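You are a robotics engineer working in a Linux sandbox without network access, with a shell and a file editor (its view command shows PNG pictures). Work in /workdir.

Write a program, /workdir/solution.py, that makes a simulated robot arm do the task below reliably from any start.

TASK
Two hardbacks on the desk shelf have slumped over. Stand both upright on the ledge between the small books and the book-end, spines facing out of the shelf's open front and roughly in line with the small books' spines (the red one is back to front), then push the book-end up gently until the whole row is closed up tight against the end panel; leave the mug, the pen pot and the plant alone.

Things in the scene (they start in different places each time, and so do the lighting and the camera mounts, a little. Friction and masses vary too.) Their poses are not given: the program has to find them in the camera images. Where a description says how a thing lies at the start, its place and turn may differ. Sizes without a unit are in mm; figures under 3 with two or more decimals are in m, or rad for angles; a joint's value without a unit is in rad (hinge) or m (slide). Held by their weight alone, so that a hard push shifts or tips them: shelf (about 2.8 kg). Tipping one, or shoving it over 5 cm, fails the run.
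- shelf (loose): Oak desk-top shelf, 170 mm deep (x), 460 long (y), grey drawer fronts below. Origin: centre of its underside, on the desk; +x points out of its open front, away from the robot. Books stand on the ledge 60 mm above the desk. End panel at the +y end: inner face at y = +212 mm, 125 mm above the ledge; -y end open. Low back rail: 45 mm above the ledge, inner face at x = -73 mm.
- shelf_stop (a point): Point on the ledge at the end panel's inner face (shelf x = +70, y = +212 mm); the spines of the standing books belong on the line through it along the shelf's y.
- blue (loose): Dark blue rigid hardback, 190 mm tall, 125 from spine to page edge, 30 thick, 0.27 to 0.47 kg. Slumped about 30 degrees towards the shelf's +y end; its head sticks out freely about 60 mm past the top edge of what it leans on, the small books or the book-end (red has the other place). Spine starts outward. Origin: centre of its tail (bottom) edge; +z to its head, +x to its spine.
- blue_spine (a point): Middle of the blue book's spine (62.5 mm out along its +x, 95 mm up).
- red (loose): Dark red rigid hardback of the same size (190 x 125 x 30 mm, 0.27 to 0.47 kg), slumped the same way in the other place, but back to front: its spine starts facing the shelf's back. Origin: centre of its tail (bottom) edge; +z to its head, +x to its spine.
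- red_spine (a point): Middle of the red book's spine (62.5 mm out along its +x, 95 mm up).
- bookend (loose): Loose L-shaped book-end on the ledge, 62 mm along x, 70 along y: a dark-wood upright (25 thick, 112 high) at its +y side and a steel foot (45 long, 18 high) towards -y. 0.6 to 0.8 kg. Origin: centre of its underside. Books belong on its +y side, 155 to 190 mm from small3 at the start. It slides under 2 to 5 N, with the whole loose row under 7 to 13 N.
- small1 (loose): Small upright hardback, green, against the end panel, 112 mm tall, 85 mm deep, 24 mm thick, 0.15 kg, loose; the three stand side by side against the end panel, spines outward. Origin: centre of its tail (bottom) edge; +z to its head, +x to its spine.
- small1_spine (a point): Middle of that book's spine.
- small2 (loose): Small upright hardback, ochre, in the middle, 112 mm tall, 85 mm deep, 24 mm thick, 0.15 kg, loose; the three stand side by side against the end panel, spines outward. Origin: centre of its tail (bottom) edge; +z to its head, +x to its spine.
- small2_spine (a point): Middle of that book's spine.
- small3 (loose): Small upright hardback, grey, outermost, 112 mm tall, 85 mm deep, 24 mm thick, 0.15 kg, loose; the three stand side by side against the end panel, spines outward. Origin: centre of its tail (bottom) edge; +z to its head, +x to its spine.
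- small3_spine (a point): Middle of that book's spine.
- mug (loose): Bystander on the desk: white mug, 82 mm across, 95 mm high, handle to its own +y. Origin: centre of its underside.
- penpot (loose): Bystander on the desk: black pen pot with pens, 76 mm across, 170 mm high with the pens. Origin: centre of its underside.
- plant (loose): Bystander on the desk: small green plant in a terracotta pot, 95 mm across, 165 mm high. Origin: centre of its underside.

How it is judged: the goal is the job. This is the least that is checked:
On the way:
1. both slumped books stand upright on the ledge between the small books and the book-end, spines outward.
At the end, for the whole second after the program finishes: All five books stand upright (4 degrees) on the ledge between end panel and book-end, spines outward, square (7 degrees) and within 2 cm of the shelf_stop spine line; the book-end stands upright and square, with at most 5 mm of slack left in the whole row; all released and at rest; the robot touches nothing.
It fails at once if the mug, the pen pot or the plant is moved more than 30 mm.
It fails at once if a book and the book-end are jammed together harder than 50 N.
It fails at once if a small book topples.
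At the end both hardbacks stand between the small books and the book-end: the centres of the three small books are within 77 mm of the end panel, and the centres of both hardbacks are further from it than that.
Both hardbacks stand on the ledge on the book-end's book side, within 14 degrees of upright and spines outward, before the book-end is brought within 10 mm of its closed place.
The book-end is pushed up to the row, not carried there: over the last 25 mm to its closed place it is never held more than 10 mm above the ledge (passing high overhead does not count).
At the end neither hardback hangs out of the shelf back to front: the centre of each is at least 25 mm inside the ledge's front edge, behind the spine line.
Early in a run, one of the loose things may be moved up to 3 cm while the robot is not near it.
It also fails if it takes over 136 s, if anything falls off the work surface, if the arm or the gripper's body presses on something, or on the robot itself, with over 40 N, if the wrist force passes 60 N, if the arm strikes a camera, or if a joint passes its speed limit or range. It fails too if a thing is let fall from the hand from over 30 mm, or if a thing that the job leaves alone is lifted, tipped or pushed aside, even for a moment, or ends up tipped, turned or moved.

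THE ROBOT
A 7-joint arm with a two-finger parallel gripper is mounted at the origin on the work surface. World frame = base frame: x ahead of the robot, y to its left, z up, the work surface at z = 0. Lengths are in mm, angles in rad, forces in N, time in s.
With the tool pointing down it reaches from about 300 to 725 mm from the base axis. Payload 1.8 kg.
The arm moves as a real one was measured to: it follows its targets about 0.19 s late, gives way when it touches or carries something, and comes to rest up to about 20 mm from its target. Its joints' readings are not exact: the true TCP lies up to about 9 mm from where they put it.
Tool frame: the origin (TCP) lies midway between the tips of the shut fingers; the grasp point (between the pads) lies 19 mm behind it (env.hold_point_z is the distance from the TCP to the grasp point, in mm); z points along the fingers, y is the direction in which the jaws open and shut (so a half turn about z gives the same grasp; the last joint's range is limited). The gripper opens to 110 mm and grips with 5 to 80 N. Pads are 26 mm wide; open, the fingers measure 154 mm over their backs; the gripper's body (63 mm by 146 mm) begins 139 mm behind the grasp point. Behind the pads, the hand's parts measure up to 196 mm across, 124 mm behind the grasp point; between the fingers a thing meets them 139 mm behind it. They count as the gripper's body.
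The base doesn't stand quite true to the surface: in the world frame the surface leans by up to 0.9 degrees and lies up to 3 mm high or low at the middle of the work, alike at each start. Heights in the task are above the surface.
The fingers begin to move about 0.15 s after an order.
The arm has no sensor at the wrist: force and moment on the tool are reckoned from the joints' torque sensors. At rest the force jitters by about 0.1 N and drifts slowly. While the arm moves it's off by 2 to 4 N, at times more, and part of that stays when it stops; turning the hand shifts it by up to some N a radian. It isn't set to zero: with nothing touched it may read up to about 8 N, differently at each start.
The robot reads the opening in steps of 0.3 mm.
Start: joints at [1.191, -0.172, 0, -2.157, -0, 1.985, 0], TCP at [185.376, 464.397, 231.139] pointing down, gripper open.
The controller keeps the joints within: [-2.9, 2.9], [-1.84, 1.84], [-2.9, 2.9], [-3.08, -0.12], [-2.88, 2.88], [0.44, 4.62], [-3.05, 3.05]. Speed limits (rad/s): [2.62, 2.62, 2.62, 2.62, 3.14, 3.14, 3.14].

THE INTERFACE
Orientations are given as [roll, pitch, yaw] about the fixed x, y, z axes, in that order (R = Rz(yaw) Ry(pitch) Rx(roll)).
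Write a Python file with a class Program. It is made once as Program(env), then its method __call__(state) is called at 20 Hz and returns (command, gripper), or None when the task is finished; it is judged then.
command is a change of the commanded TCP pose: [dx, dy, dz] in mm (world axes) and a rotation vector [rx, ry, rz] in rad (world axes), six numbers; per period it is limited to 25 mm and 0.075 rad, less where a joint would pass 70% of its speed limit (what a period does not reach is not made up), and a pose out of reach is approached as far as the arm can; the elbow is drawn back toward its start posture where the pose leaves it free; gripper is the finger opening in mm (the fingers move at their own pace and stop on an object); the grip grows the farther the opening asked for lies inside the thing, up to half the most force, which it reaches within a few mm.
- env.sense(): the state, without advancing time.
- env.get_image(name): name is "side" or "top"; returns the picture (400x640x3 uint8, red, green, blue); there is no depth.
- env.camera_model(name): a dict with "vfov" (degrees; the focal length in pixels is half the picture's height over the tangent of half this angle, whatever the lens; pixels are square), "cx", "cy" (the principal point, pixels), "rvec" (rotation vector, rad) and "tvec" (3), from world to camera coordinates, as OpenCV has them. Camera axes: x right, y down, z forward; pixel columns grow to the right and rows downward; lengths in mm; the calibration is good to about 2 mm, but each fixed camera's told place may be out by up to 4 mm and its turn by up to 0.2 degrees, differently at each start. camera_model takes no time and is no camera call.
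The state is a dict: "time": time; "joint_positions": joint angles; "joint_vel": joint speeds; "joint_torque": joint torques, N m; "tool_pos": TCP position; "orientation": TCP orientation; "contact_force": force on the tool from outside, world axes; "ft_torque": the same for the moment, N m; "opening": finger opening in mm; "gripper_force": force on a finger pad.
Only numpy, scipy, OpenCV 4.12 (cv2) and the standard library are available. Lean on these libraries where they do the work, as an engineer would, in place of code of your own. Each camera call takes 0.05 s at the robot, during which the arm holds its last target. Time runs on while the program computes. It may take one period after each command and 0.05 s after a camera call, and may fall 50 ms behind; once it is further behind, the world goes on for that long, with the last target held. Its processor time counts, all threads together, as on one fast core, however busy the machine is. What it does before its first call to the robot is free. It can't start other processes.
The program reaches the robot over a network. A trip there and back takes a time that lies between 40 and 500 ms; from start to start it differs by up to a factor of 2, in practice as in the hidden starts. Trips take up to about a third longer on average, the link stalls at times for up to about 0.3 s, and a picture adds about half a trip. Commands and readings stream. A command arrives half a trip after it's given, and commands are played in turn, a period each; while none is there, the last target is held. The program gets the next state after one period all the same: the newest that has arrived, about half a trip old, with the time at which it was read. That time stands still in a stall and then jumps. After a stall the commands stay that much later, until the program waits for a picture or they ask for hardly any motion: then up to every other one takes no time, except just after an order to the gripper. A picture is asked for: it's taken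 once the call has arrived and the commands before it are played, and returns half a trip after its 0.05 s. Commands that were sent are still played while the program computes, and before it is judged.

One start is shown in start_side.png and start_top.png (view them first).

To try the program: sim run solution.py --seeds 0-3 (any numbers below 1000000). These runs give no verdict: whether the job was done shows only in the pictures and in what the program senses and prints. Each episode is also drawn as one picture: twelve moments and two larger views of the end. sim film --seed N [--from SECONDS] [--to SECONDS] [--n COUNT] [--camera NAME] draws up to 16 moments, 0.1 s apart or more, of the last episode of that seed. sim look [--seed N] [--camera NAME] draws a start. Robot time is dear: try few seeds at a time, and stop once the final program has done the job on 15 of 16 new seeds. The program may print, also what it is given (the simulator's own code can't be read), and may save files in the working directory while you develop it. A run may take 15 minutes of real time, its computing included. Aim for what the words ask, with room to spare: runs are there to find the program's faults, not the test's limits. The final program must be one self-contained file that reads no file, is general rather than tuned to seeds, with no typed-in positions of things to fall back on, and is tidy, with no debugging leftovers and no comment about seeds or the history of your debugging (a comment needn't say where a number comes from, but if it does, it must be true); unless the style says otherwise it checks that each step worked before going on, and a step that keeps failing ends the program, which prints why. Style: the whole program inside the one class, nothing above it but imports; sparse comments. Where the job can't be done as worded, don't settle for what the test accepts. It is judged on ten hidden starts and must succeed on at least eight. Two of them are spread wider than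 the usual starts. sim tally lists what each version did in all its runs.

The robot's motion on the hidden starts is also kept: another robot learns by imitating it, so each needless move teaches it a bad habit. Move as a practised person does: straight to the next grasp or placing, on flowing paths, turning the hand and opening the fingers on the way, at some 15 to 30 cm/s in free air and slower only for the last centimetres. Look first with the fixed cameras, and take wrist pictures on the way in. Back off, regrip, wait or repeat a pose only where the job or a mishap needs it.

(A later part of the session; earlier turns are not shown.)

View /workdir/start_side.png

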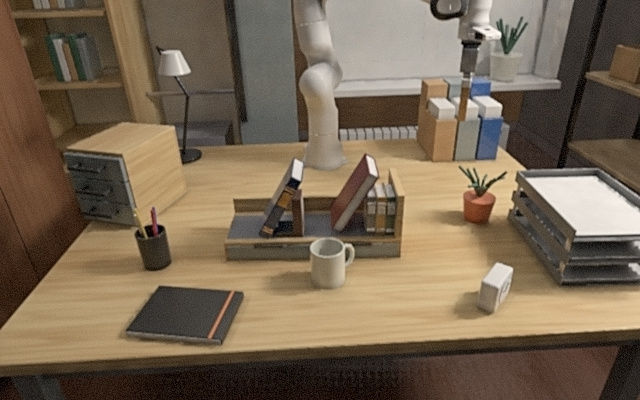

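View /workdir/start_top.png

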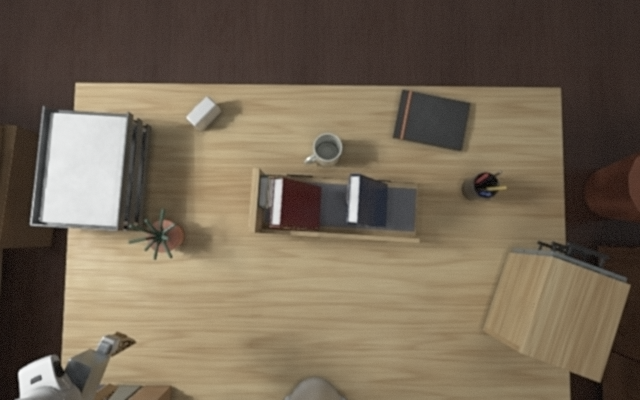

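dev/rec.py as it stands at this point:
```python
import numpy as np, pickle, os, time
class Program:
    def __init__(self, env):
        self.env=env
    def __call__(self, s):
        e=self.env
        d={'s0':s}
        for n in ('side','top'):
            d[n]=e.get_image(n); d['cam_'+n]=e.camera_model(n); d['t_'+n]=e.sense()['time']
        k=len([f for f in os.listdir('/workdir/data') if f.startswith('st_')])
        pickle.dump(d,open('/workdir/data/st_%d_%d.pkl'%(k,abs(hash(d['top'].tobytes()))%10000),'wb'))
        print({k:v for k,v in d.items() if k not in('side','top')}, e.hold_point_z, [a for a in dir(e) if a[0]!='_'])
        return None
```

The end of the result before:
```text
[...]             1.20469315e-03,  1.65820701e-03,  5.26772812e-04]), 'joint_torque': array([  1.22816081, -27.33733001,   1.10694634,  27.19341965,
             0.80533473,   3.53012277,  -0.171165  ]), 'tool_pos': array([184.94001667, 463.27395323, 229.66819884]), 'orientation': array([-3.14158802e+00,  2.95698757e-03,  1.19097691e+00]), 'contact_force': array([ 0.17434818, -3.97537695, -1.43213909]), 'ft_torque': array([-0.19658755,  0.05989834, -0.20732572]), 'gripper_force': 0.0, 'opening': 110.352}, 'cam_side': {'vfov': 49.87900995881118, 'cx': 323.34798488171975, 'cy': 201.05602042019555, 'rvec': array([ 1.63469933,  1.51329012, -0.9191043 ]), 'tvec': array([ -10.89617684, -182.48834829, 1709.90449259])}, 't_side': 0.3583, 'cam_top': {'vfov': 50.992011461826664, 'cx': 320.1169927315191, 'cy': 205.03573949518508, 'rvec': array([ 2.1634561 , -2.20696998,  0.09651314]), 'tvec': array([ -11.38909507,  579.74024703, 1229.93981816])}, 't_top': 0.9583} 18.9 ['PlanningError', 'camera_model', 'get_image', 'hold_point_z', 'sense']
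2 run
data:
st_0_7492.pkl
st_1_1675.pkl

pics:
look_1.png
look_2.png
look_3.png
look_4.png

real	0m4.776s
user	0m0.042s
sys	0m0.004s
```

```bash
cd /workdir; rm data/*; sed -i "s/print(.*/print(d['t_side'],d['t_top'])/; s/k=len.*/k=int(time.time()*10)%10000000/" dev/rec.py; for s in $(seq 0 19); do sim run dev/rec.py --seeds $s | tail -2 | head -1; mv data/st_* data/s$s.pkl; done; ls data
python3 -c "
import cv2,pickle,numpy as np
R=[]
for s in range(20):
    d=pickle.load(open(f'data/s{s}.pkl','rb'))
    R.append(cv2.vconcat([d['side'][120:290,180:500,::-1],d['top'][120:290,160:480,::-1]]))
cv2.imwrite('/tmp/z.png',cv2.vconcat([cv2.hconcat(R[i*5:i*5+5]) for i in range(4)]))
for n in ('side','top'):
    c=d['cam_'+n];Rm=cv2.Rodrigues(c['rvec'])[0];print(-Rm.T@c['tvec'],Rm[2])
"
```

View /tmp/z.png

```text
    0.4083 1.0667
    0.3583 0.9583
    0.3 0.7333
    0.4667 1.1583
    0.4167 0.9083
    0.5333 1.2
    0.3 0.725
    0.4167 1.0417
    0.4583 1.0167
    0.275 0.6667
    0.3917 0.9083
    0.3833 0.8917
    0.2583 0.7083
    0.3333 0.8833
    0.4583 1.075
    0.4583 1.1417
    0.525 1.2
    0.3833 0.875
    0.4167 1.075
    0.5583 1.225
s0.pkl
s1.pkl
s10.pkl
s11.pkl
s12.pkl
s13.pkl
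s14.pkl
s15.pkl
s16.pkl
s17.pkl
s18.pkl
s19.pkl
s2.pkl
s3.pkl
s4.pkl
s5.pkl
s6.pkl
s7.pkl
s8.pkl
s9.pkl
[1576.48780596  -75.28498717  689.11315562] [-0.87713472  0.05359193 -0.47724478]
[ 511.92648485  -18.79287655 1271.37836893] [ 0.05923413 -0.01351919 -0.99815257]
```

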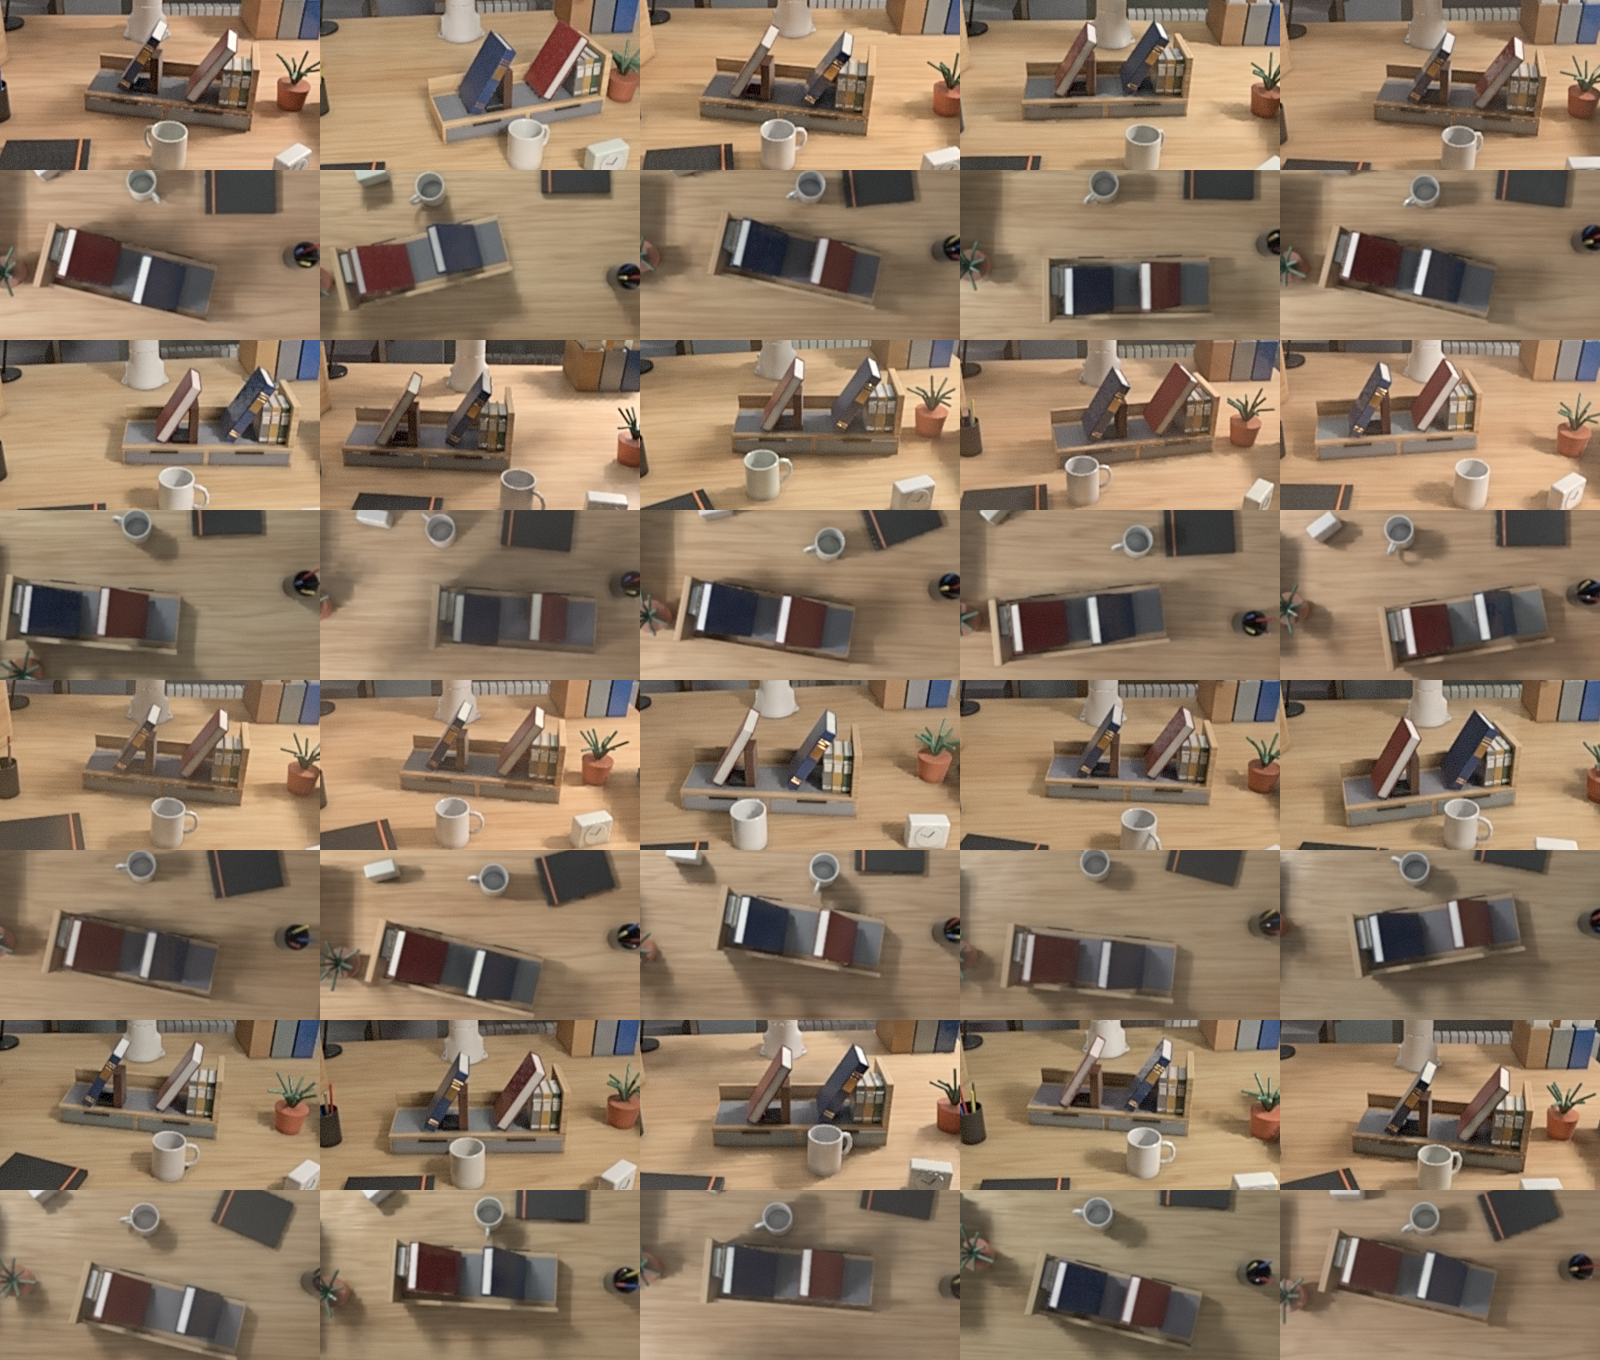

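```bash
cd /workdir; cat > dev/c.py <<'E'
import cv2,pickle,numpy as np
class Cam:
    def __init__(s,c):
        s.R=cv2.Rodrigues(np.array(c['rvec'],float))[0]; s.t=np.array(c['tvec'],float); s.f=200/np.tan(np.radians(c['vfov'])/2); s.c=np.array([c['cx'],c['cy']]); s.o=-s.R.T@s.t
    def p(s,X):
        Y=np.asarray(X)@s.R.T+s.t; return Y[...,:2]/Y[...,2:]*s.f+s.c
    def hit(s,uv,z):
        uv=np.asarray(uv,float); d=np.concatenate([(uv-s.c)/s.f,np.ones(uv.shape[:-1]+(1,))],-1)@s.R
        return s.o+d*((z-s.o[2])/d[...,2:])
def load(i):
    d=pickle.load(open(f'/workdir/data/s{i}.pkl','rb')); d['cs']=Cam(d['cam_side']); d['ct']=Cam(d['cam_top']); return d
def heads(d):
    im=d['top'].astype(np.float32); w=cv2.GaussianBlur(im.min(2),(0,0),.7)
    th=cv2.morphologyEx(w,cv2.MORPH_TOPHAT,np.ones((21,21),np.uint8))
    n,l,st,ce=cv2.connectedComponentsWithStats((th>75).astype(np.uint8))
    out=[]
    for k in range(1,n):
        if st[k,4]<150: continue
        P=d['ct'].hit(np.argwhere(l==k)[:,::-1],232)[:,:2]
        m=P.mean(0); e,v=np.linalg.eigh(np.cov(P.T)); sz=np.sqrt(12*e); a=v[:,1]*np.sign(v[0,1])
        if 95<sz[1]<140 and 12<sz[0]<36 and 300<m[0]<800 and abs(m[1])<450: out.append((m,np.arctan2(a[1],a[0]),sz))
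    return sorted(out,key=lambda h:-h[0][1])
E
cat > /tmp/a.py <<'E'
import sys;sys.path.insert(0,'/workdir/dev')
from c import *
for i in range(20):
    d=load(i); print(i,[(m.round(),round(np.degrees(a),1),s.round()) for m,a,s in heads(d)])
R=[]
for i in (1,12,9,6):
    d=load(i); h=heads(d); c=(h[0][0]+h[1][0])/2; c=np.r_[c-[0,60],120]
    row=[]
    for n,cam in(('side',d['cs']),('top',d['ct'])):
        u,v=cam.p(c).astype(int); row.append(cv2.resize(d[n][v-55:v+55,u-110:u+110,::-1],None,fx=4,fy=4,interpolation=cv2.INTER_CUBIC))
    R.append(cv2.hconcat(row))
cv2.imwrite('/tmp/z.png',cv2.vconcat(R))
E
python3 /tmp/a.py
```

View /tmp/z.png

```text
0 [(array([575., 194.]), np.float64(-14.1), array([ 20., 115.])), (array([508.,  13.]), np.float64(-14.3), array([ 22., 114.]))]
1 [(array([525., 281.]), np.float64(13.0), array([ 12., 111.])), (array([578.,  87.]), np.float64(13.3), array([ 13., 111.]))]
2 [(array([596., 119.]), np.float64(-11.8), array([ 19., 114.])), (array([555., -76.]), np.float64(-11.8), array([ 22., 110.]))]
3 [(array([454., 119.]), np.float64(2.6), array([ 18., 113.])), (array([474., -72.]), np.float64(2.5), array([ 22., 112.]))]
4 [(array([565., 209.]), np.float64(-12.6), array([ 20., 114.])), (array([527.,  28.]), np.float64(-12.1), array([ 22., 114.]))]
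5 [(array([527., 302.]), np.float64(-6.2), array([ 17., 113.])), (array([516., 115.]), np.float64(-6.2), array([ 17., 109.]))]
6 [(array([ 527., -172.]), np.float64(-4.3), array([ 16., 103.]))]
7 [(array([524., 224.]), np.float64(-7.8), array([ 20., 117.])), (array([500.,  29.]), np.float64(-7.9), array([ 21., 114.]))]
8 [(array([479., 216.]), np.float64(8.1), array([ 19., 112.])), (array([502.,  28.]), np.float64(8.0), array([ 21., 110.]))]
9 [(array([480.,  54.]), np.float64(7.6), array([ 20., 114.])), (array([ 513., -129.]), np.float64(8.0), array([ 20., 112.]))]
10 [(array([522., 182.]), np.float64(-10.4), array([ 18., 113.])), (array([498.,  -6.]), np.float64(-10.4), array([ 20., 110.]))]
11 [(array([521., 197.]), np.float64(-13.3), array([ 20., 113.])), (array([469.,  -2.]), np.float64(-13.8), array([ 22., 113.]))]
12 [(array([603., 116.]), np.float64(-9.4), array([ 20., 115.])), (array([571., -81.]), np.float64(-9.7), array([ 18., 113.]))]
13 [(array([511., 207.]), np.float64(-6.6), array([ 16., 113.])), (array([489.,  19.]), np.float64(-7.1), array([ 17., 107.]))]
14 [(array([532., 128.]), np.float64(10.3), array([ 19., 113.])), (array([576., -67.]), np.float64(10.7), array([ 17., 110.]))]
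15 [(array([503., 134.]), np.float64(-13.2), array([ 19., 114.])), (array([469., -73.]), np.float64(-13.1), array([ 17., 109.]))]
16 [(array([600., 151.]), np.float64(-4.4), array([ 19., 116.])), (array([582., -35.]), np.float64(-4.3), array([ 17., 112.]))]
17 [(array([565., 172.]), np.float64(-4.0), array([ 17., 113.])), (array([563., -17.]), np.float64(-3.8), array([ 19., 111.]))]
18 [(array([519., 142.]), np.float64(-12.0), array([ 20., 114.])), (array([486., -41.]), np.float64(-12.0), array([ 21., 110.]))]
19 [(array([610., 192.]), np.float64(-12.6), array([ 18., 113.])), (array([574.,   4.]), np.float64(-12.6), array([ 20., 113.]))]
Traceback (most recent call last):
  File "/tmp/a.py", line 7, in <module>
    d=load(i); h=heads(d); c=(h[0][0]+h[1][0])/2; c=np.r_[c-[0,60],120]
                                      ~^^^
IndexError: list index out of range
```

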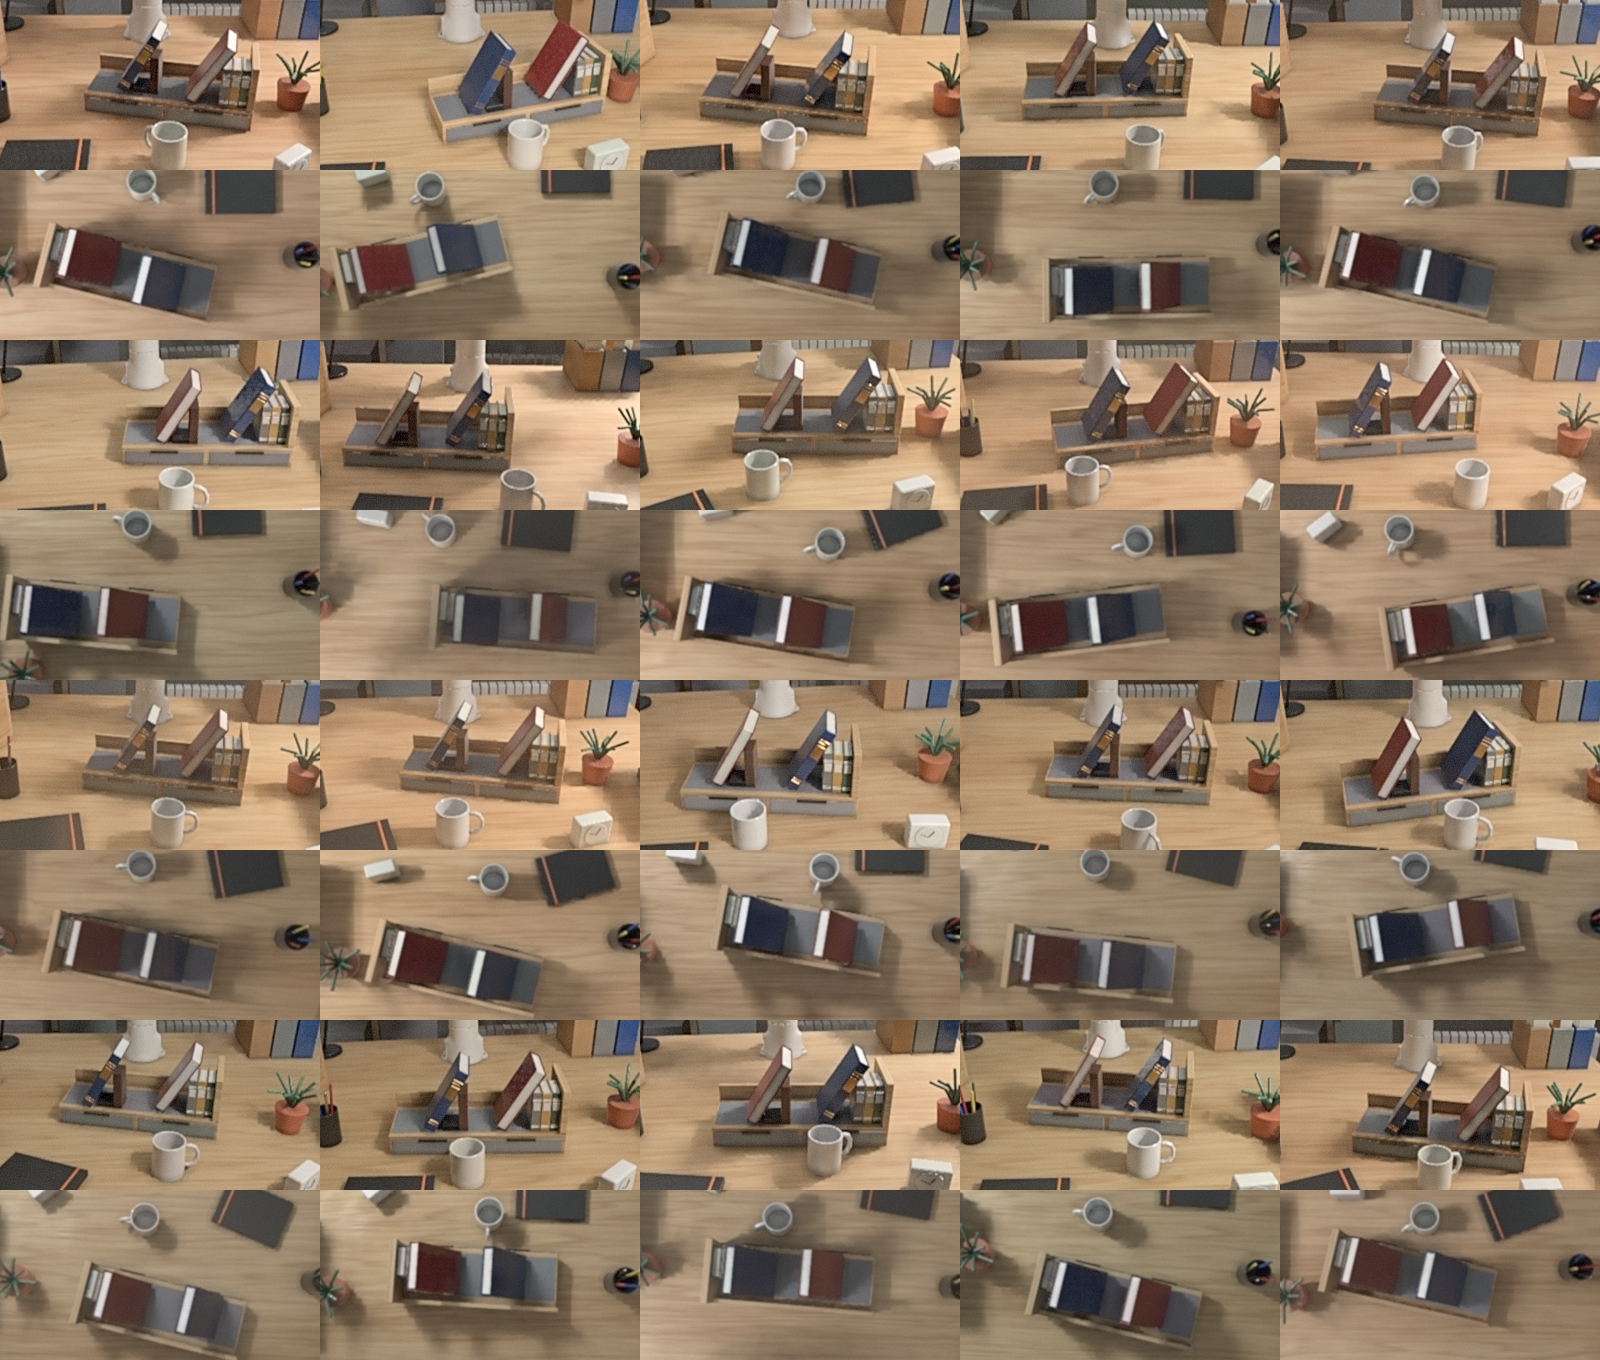

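```bash
cd /workdir; sed -i 's/th>75/th>55/' dev/c.py; sed -i 's/^for i in range(20)/for i in ()/' /tmp/a.py; python3 /tmp/a.py
```

View /tmp/z.png

```text
Traceback (most recent call last):
  File "/tmp/a.py", line 7, in <module>
    d=load(i); h=heads(d); c=(h[0][0]+h[1][0])/2; c=np.r_[c-[0,60],120]
                                      ~^^^
IndexError: list index out of range
```

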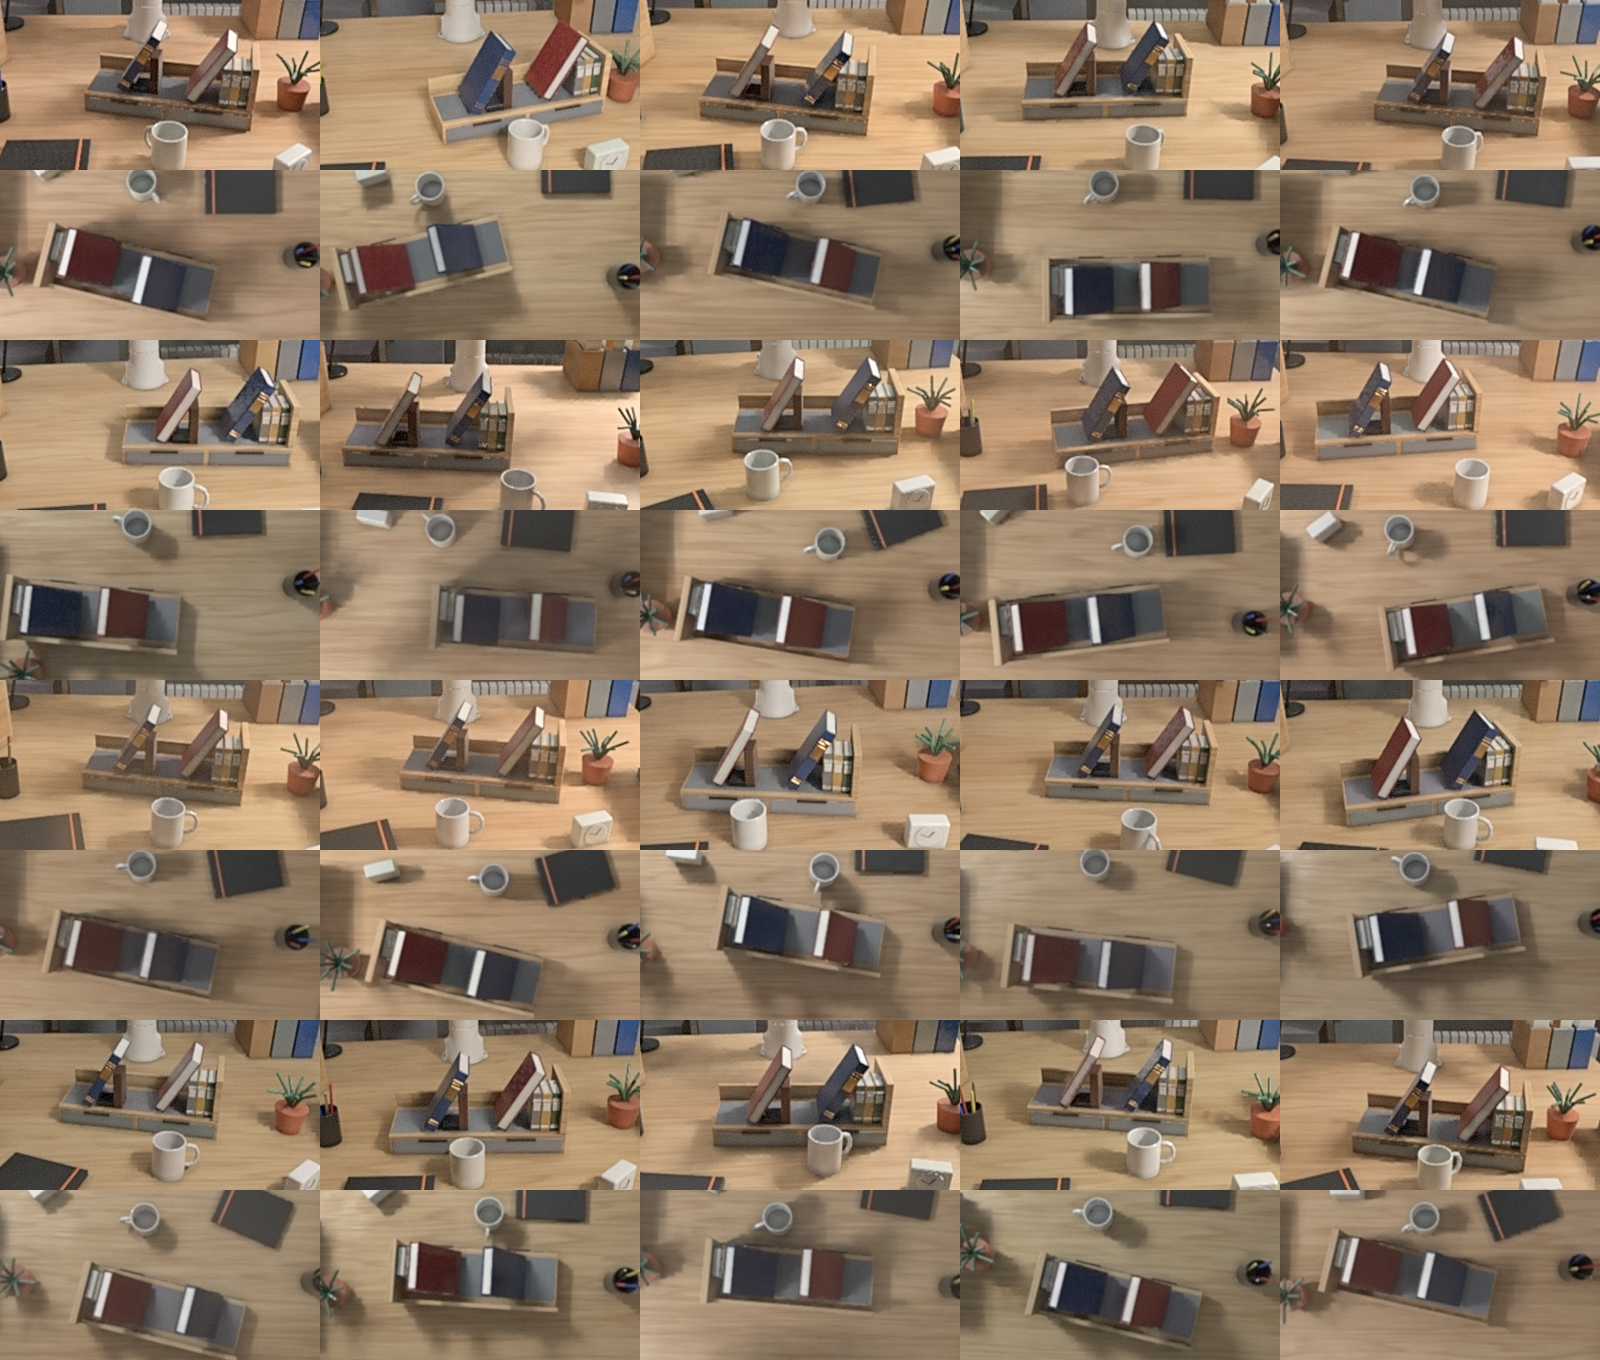

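```bash
cd /workdir; cat >> dev/c.py <<'E'
def heads(d):
    g=np.log(d['top'].min(2).astype(np.float32)+20); cam=d['ct']; best=None
    u,v=np.meshgrid(np.arange(-300,301,3.),np.arange(-480,481,3.),indexing='ij')
    for a in np.radians(np.arange(-36,37,2)):
        c,s=np.cos(a),np.sin(a)
        P=np.stack([540+c*u-s*v,s*u+c*v,np.full_like(u,232)],-1); m=cam.p(P).astype(np.float32)
        w=cv2.remap(g,m,None,cv2.INTER_LINEAR,borderMode=cv2.BORDER_REPLICATE)
        strip=cv2.blur(w,(5,37)); cover=np.roll(cv2.blur(w,(11,33)),11,1); rim=np.roll(cv2.blur(w,(3,37)),-6,1)
        sc=strip-.7*cover-.3*rim
        other=np.roll(cv2.dilate(sc,np.ones((25,31),np.uint8)),64,1)
        tot=np.minimum(sc,other)+.25*(sc+other); i,j=np.unravel_index(tot.argmax(),tot.shape)
        if best is None or tot[i,j]>best[0]:
            i0,j0=max(i-12,0),max(j-79,0)
            win=sc[i0:i+13,j0:j-48]; k,l=np.unravel_index(win.argmax(),win.shape)
            t2=tot.copy(); t2[max(i-20,0):i+20,max(j-20,0):j+20]=0
            best=(tot[i,j],a,P[i,j,:2],P[i0+k,j0+l,:2],t2.max())
    return best
E
cat > /tmp/a.py <<'E'
import sys,time;sys.path.insert(0,'/workdir/dev')
from c import *
for i in range(20):
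    d=load(i); t=time.time();h=heads(d);print(i,round(h[0],2),round(h[4],2),round(np.degrees(h[1])),h[2].round(),h[3].round(),round(time.time()-t,2))
R=[]
for i in (1,12,9,6):
    d=load(i); h=heads(d); c=(h[2]+h[3])/2; c=np.r_[c-[0,60],120]
    row=[]
    for n,cam in(('side',d['cs']),('top',d['ct'])):
        u,v=cam.p(c).astype(int); row.append(cv2.resize(d[n][v-55:v+55,u-110:u+110,::-1],None,fx=4,fy=4,interpolation=cv2.INTER_CUBIC))
    R.append(cv2.hconcat(row))
cv2.imwrite('/tmp/z2.png',cv2.vconcat(R))
E
python3 /tmp/a.py
```

View /tmp/z2.png

```text
0 1.71 1.05 -14 [576. 192.] [509.  14.] 0.24
1 1.17 0.68 14 [531. 282.] [580.  87.] 0.19
2 1.82 1.01 -14 [594. 119.] [555. -75.] 0.19
3 1.89 1.04 2 [458. 120.] [473. -71.] 0.2
4 1.86 1.08 -12 [566. 209.] [528.  30.] 0.2
5 1.63 0.99 -6 [526. 300.] [519. 114.] 0.18
6 1.11 0.64 -2 [514.  19.] [ 522. -170.] 0.21
7 1.92 1.08 -8 [526. 223.] [502.  30.] 0.18
8 1.81 1.05 8 [479. 216.] [503.  28.] 0.27
9 1.64 0.97 8 [484.  56.] [ 513. -128.] 0.23
10 1.5 0.89 -10 [523. 183.] [500.  -5.] 0.15
11 1.76 1.03 -14 [521. 196.] [469.  -1.] 0.19
12 1.7 0.94 -10 [603. 117.] [571. -82.] 0.2
13 1.36 0.83 -8 [512. 207.] [491.  19.] 0.19
14 1.67 0.98 10 [532. 130.] [576. -67.] 0.15
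15 1.37 0.8 -12 [504. 133.] [469. -74.] 0.15
16 1.65 0.99 -6 [601. 150.] [585. -35.] 0.15
17 1.52 0.9 -4 [564. 173.] [563. -17.] 0.16
18 1.82 1.02 -12 [521. 142.] [488. -41.] 0.14
19 1.6 0.88 -12 [611. 190.] [575.   5.] 0.14
```

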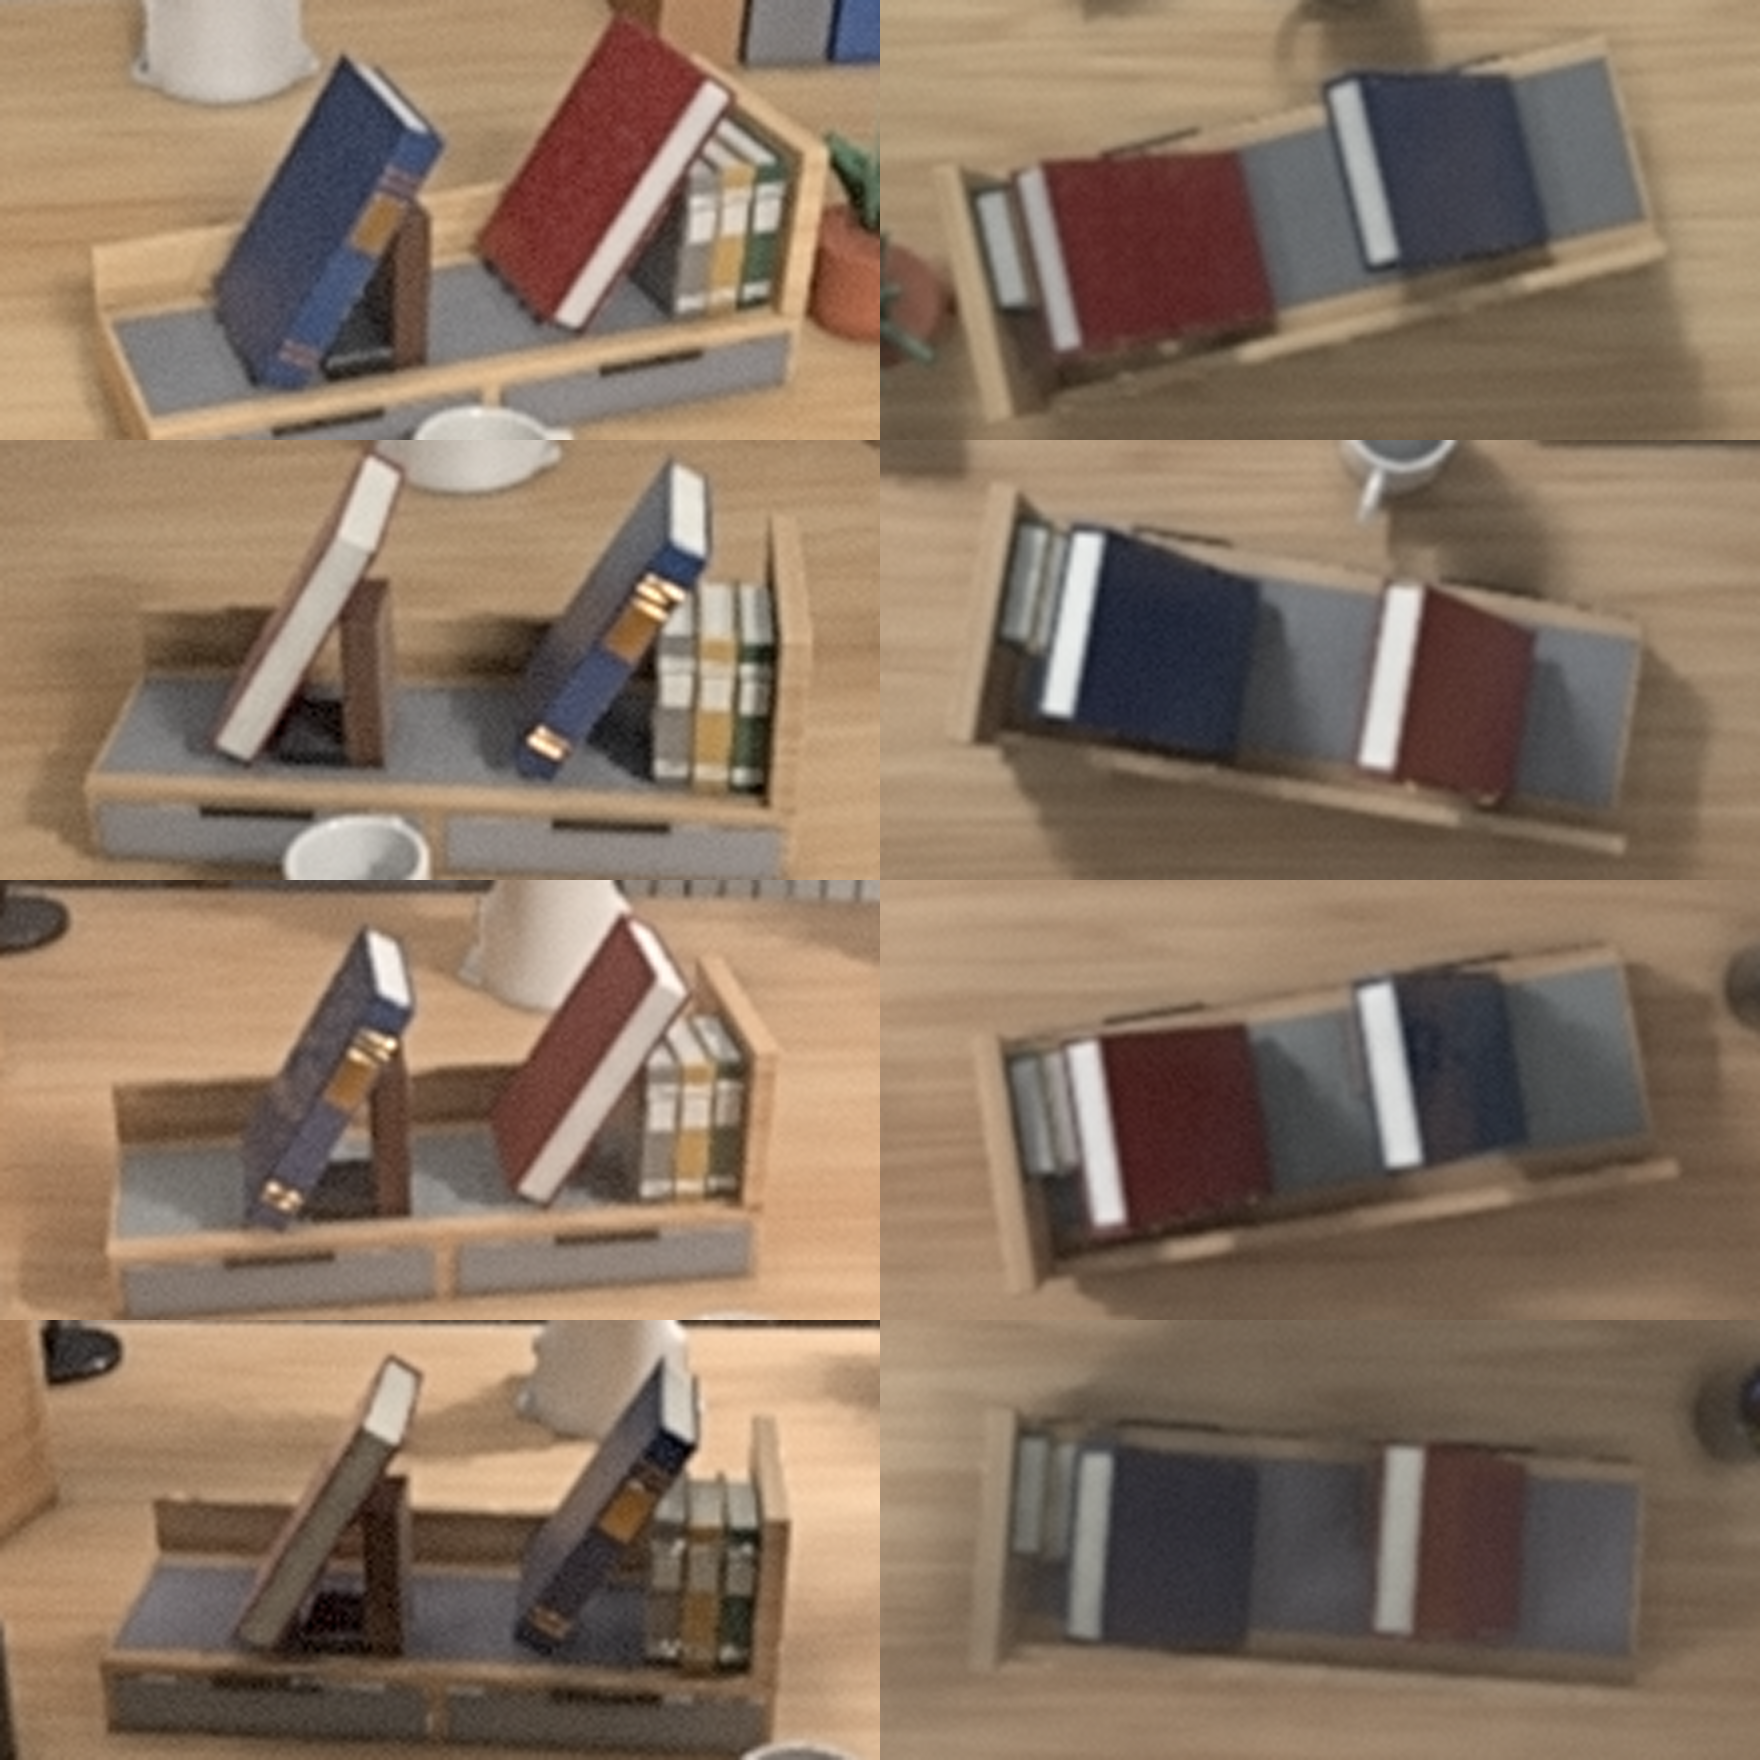

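```bash
cd /workdir; cat > dev/kin.py <<'E'
import numpy as np
from scipy.spatial.transform import Rotation as Ro
DH=[(0,333,0),(0,0,-1),(0,316,1),(82.5,0,1),(-82.5,384,-1),(0,0,1),(88,0,1)]
Q0=np.array([1.191,-.172,0,-2.157,0,1.985,0])
def fk(q,L=317):
    T=np.eye(4);F=[]
    for (a,d,al),t in zip(DH,q):
        ca,sa=(1,0) if al==0 else (0,al); c,s=np.cos(t),np.sin(t)
        T=T@np.array([[c,-s,0,a],[s*ca,c*ca,-sa,-d*sa],[s*sa,c*sa,ca,d*ca],[0,0,0,1]]);F.append(T)
    p=T[:3,3]+T[:3,2]*L
    J=np.array([np.r_[np.cross(f[:3,2],p-f[:3,3]),f[:3,2]] for f in F]).T
    return p,T[:3,:3],J,F
def ik(q,p,R,n=60):
    q=q.copy()
    for _ in range(n):
        a,b,J,_=fk(q); J=J*np.r_[[1e-3]*3,1,1,1][:,None]
        e=np.r_[(p-a)/1000,Ro.from_matrix(R@b.T).as_rotvec()]; Jp=np.linalg.pinv(J)
        dq=Jp@e+.2*(np.eye(7)-Jp@J)@(Q0-q); q+=dq*min(1,.2/max(abs(dq).max(),1e-9))
    return q
if __name__=='__main__':
    q=np.array([1.19099839e+00,-1.71471124e-01,-2.14424750e-05,-2.15957376e+00,1.55346975e-07,1.98514442e+00,2.79016305e-06])
    p,R,_,_=fk(q,0);print(p,R,(np.array([184.93964149,463.27338276,229.66936207])-p)@R)
    for th in (-15,0,15):
      for y0 in (-130,0,130):
        Rs=Ro.from_euler('z',th,degrees=True).as_matrix(); o=np.array([520,y0,0]); D=np.diag([1,-1,-1.]); Tl=Ro.from_euler('x',-30,degrees=True).as_matrix()
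        print(th,y0,[ik(Q0,o+Rs@np.array(pp),Rs@RR@D)[6].round(2) for pp,RR in (([7,145,205],Tl),([7,120,220],np.eye(3)),([7,-45,205],Tl),([7,65,220],np.eye(3)))], ik(Q0,o+Rs@np.array([7,145,205]),Rs@Tl@D).round(2))
E
python3 dev/kin.py
cat > /tmp/b.py <<'E'
import sys;sys.path.insert(0,'/workdir/dev')
from c import *
d=load(3)
cv2.imwrite('/tmp/z3.png',cv2.vconcat([cv2.resize(d[n][...,::-1],None,fx=2,fy=2,interpolation=cv2.INTER_CUBIC) for n in('side','top')]))
# far desk edge in top picture: straightness
from scipy.ndimage import gaussian_filter
for i in range(0,20,2):
    d=load(i); out=[]
    for n,us,vs,sg in (('top',range(100,550,6),(50,120),1),('side',range(30,620,6),(300,395),-1)):
        g=gaussian_filter(d[n][...,0].astype(float),(0.8,2),order=(1,0))*sg; P=[]
        for u in us:
            v=vs[0]+g[vs[0]:vs[1],u].argmax(); a,b,c=g[v-1:v+2,u]; P.append((u,v+.5*(a-c)/(a-2*b+c)))
        cam=d['c'+n[0]]; P=(np.array(P)-cam.c)/cam.f; w=np.ones(len(P))
        for _ in range(20):
            A=np.c_[np.ones(len(P)),P[:,0],P[:,1].mean()*P[:,0]**2]; k=np.linalg.lstsq(A*w[:,None],P[:,1]*w,rcond=None)[0]; r=(A@k-P[:,1])*cam.f; w=1/np.sqrt(1+(r/.3)**2)
        out+= [n,k[2].round(3),np.median(abs(r)).round(2)]
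    print(out)
E
python3 /tmp/b.py
```

View /tmp/z3.png

```text
[185.32287253 464.22980516 577.96783683] [[ 3.70753452e-01  9.28730675e-01 -1.10029427e-03]
 [ 9.28726616e-01 -3.70755085e-01 -2.74597589e-03]
 [-2.95821173e-03 -3.79253600e-06 -9.99995624e-01]] [1.46743945e-06 9.82419078e-07 3.48299999e+02]
-15 -130 [np.float64(0.57), np.float64(0.21), np.float64(0.42), np.float64(0.13)] [ 0.75  0.32 -0.56 -1.8  -0.31  1.81  0.57]
-15 0 [np.float64(0.68), np.float64(0.43), np.float64(0.6), np.float64(0.37)] [ 0.84  0.46 -0.48 -1.57 -0.21  1.66  0.68]
-15 130 [np.float64(0.78), np.float64(0.62), np.float64(0.72), np.float64(0.57)] [ 0.86  0.72 -0.39 -1.14 -0.11  1.44  0.78]
0 -130 [np.float64(0.51), np.float64(0.02), np.float64(0.28), np.float64(-0.09)] [ 0.76  0.08 -0.48 -2.08 -0.5   1.95  0.51]
0 0 [np.float64(0.62), np.float64(0.23), np.float64(0.45), np.float64(0.15)] [ 0.9   0.24 -0.43 -1.87 -0.37  1.82  0.62]
0 130 [np.float64(0.68), np.float64(0.41), np.float64(0.57), np.float64(0.34)] [ 1.    0.48 -0.39 -1.51 -0.24  1.65  0.68]
15 -130 [np.float64(0.42), np.float64(-0.19), np.float64(0.11), np.float64(-0.32)] [ 0.69 -0.15 -0.38 -2.34 -0.67  2.06  0.42]
15 0 [np.float64(0.54), np.float64(0.02), np.float64(0.29), np.float64(-0.09)] [ 0.88  0.02 -0.33 -2.14 -0.53  1.95  0.54]
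15 130 [np.float64(0.6), np.float64(0.19), np.float64(0.42), np.float64(0.1)] [ 1.04  0.26 -0.32 -1.83 -0.4   1.81  0.6 ]
['top', np.float64(-0.0), np.float64(0.04), 'side', np.float64(-0.001), np.float64(0.17)]
['top', np.float64(-0.0), np.float64(0.04), 'side', np.float64(0.001), np.float64(0.13)]
['top', np.float64(0.002), np.float64(0.06), 'side', np.float64(-0.001), np.float64(0.12)]
['top', np.float64(0.002), np.float64(0.05), 'side', np.float64(0.003), np.float64(0.2)]
['top', np.float64(-0.001), np.float64(0.04), 'side', np.float64(-0.0), np.float64(0.18)]
['top', np.float64(0.0), np.float64(0.04), 'side', np.float64(0.001), np.float64(0.17)]
['top', np.float64(0.001), np.float64(0.07), 'side', np.float64(-0.001), np.float64(0.08)]
['top', np.float64(-0.003), np.float64(0.05), 'side', np.float64(0.001), np.float64(0.16)]
['top', np.float64(0.002), np.float64(0.06), 'side', np.float64(0.0), np.float64(0.05)]
['top', np.float64(-0.002), np.float64(0.06), 'side', np.float64(-0.001), np.float64(0.06)]
```

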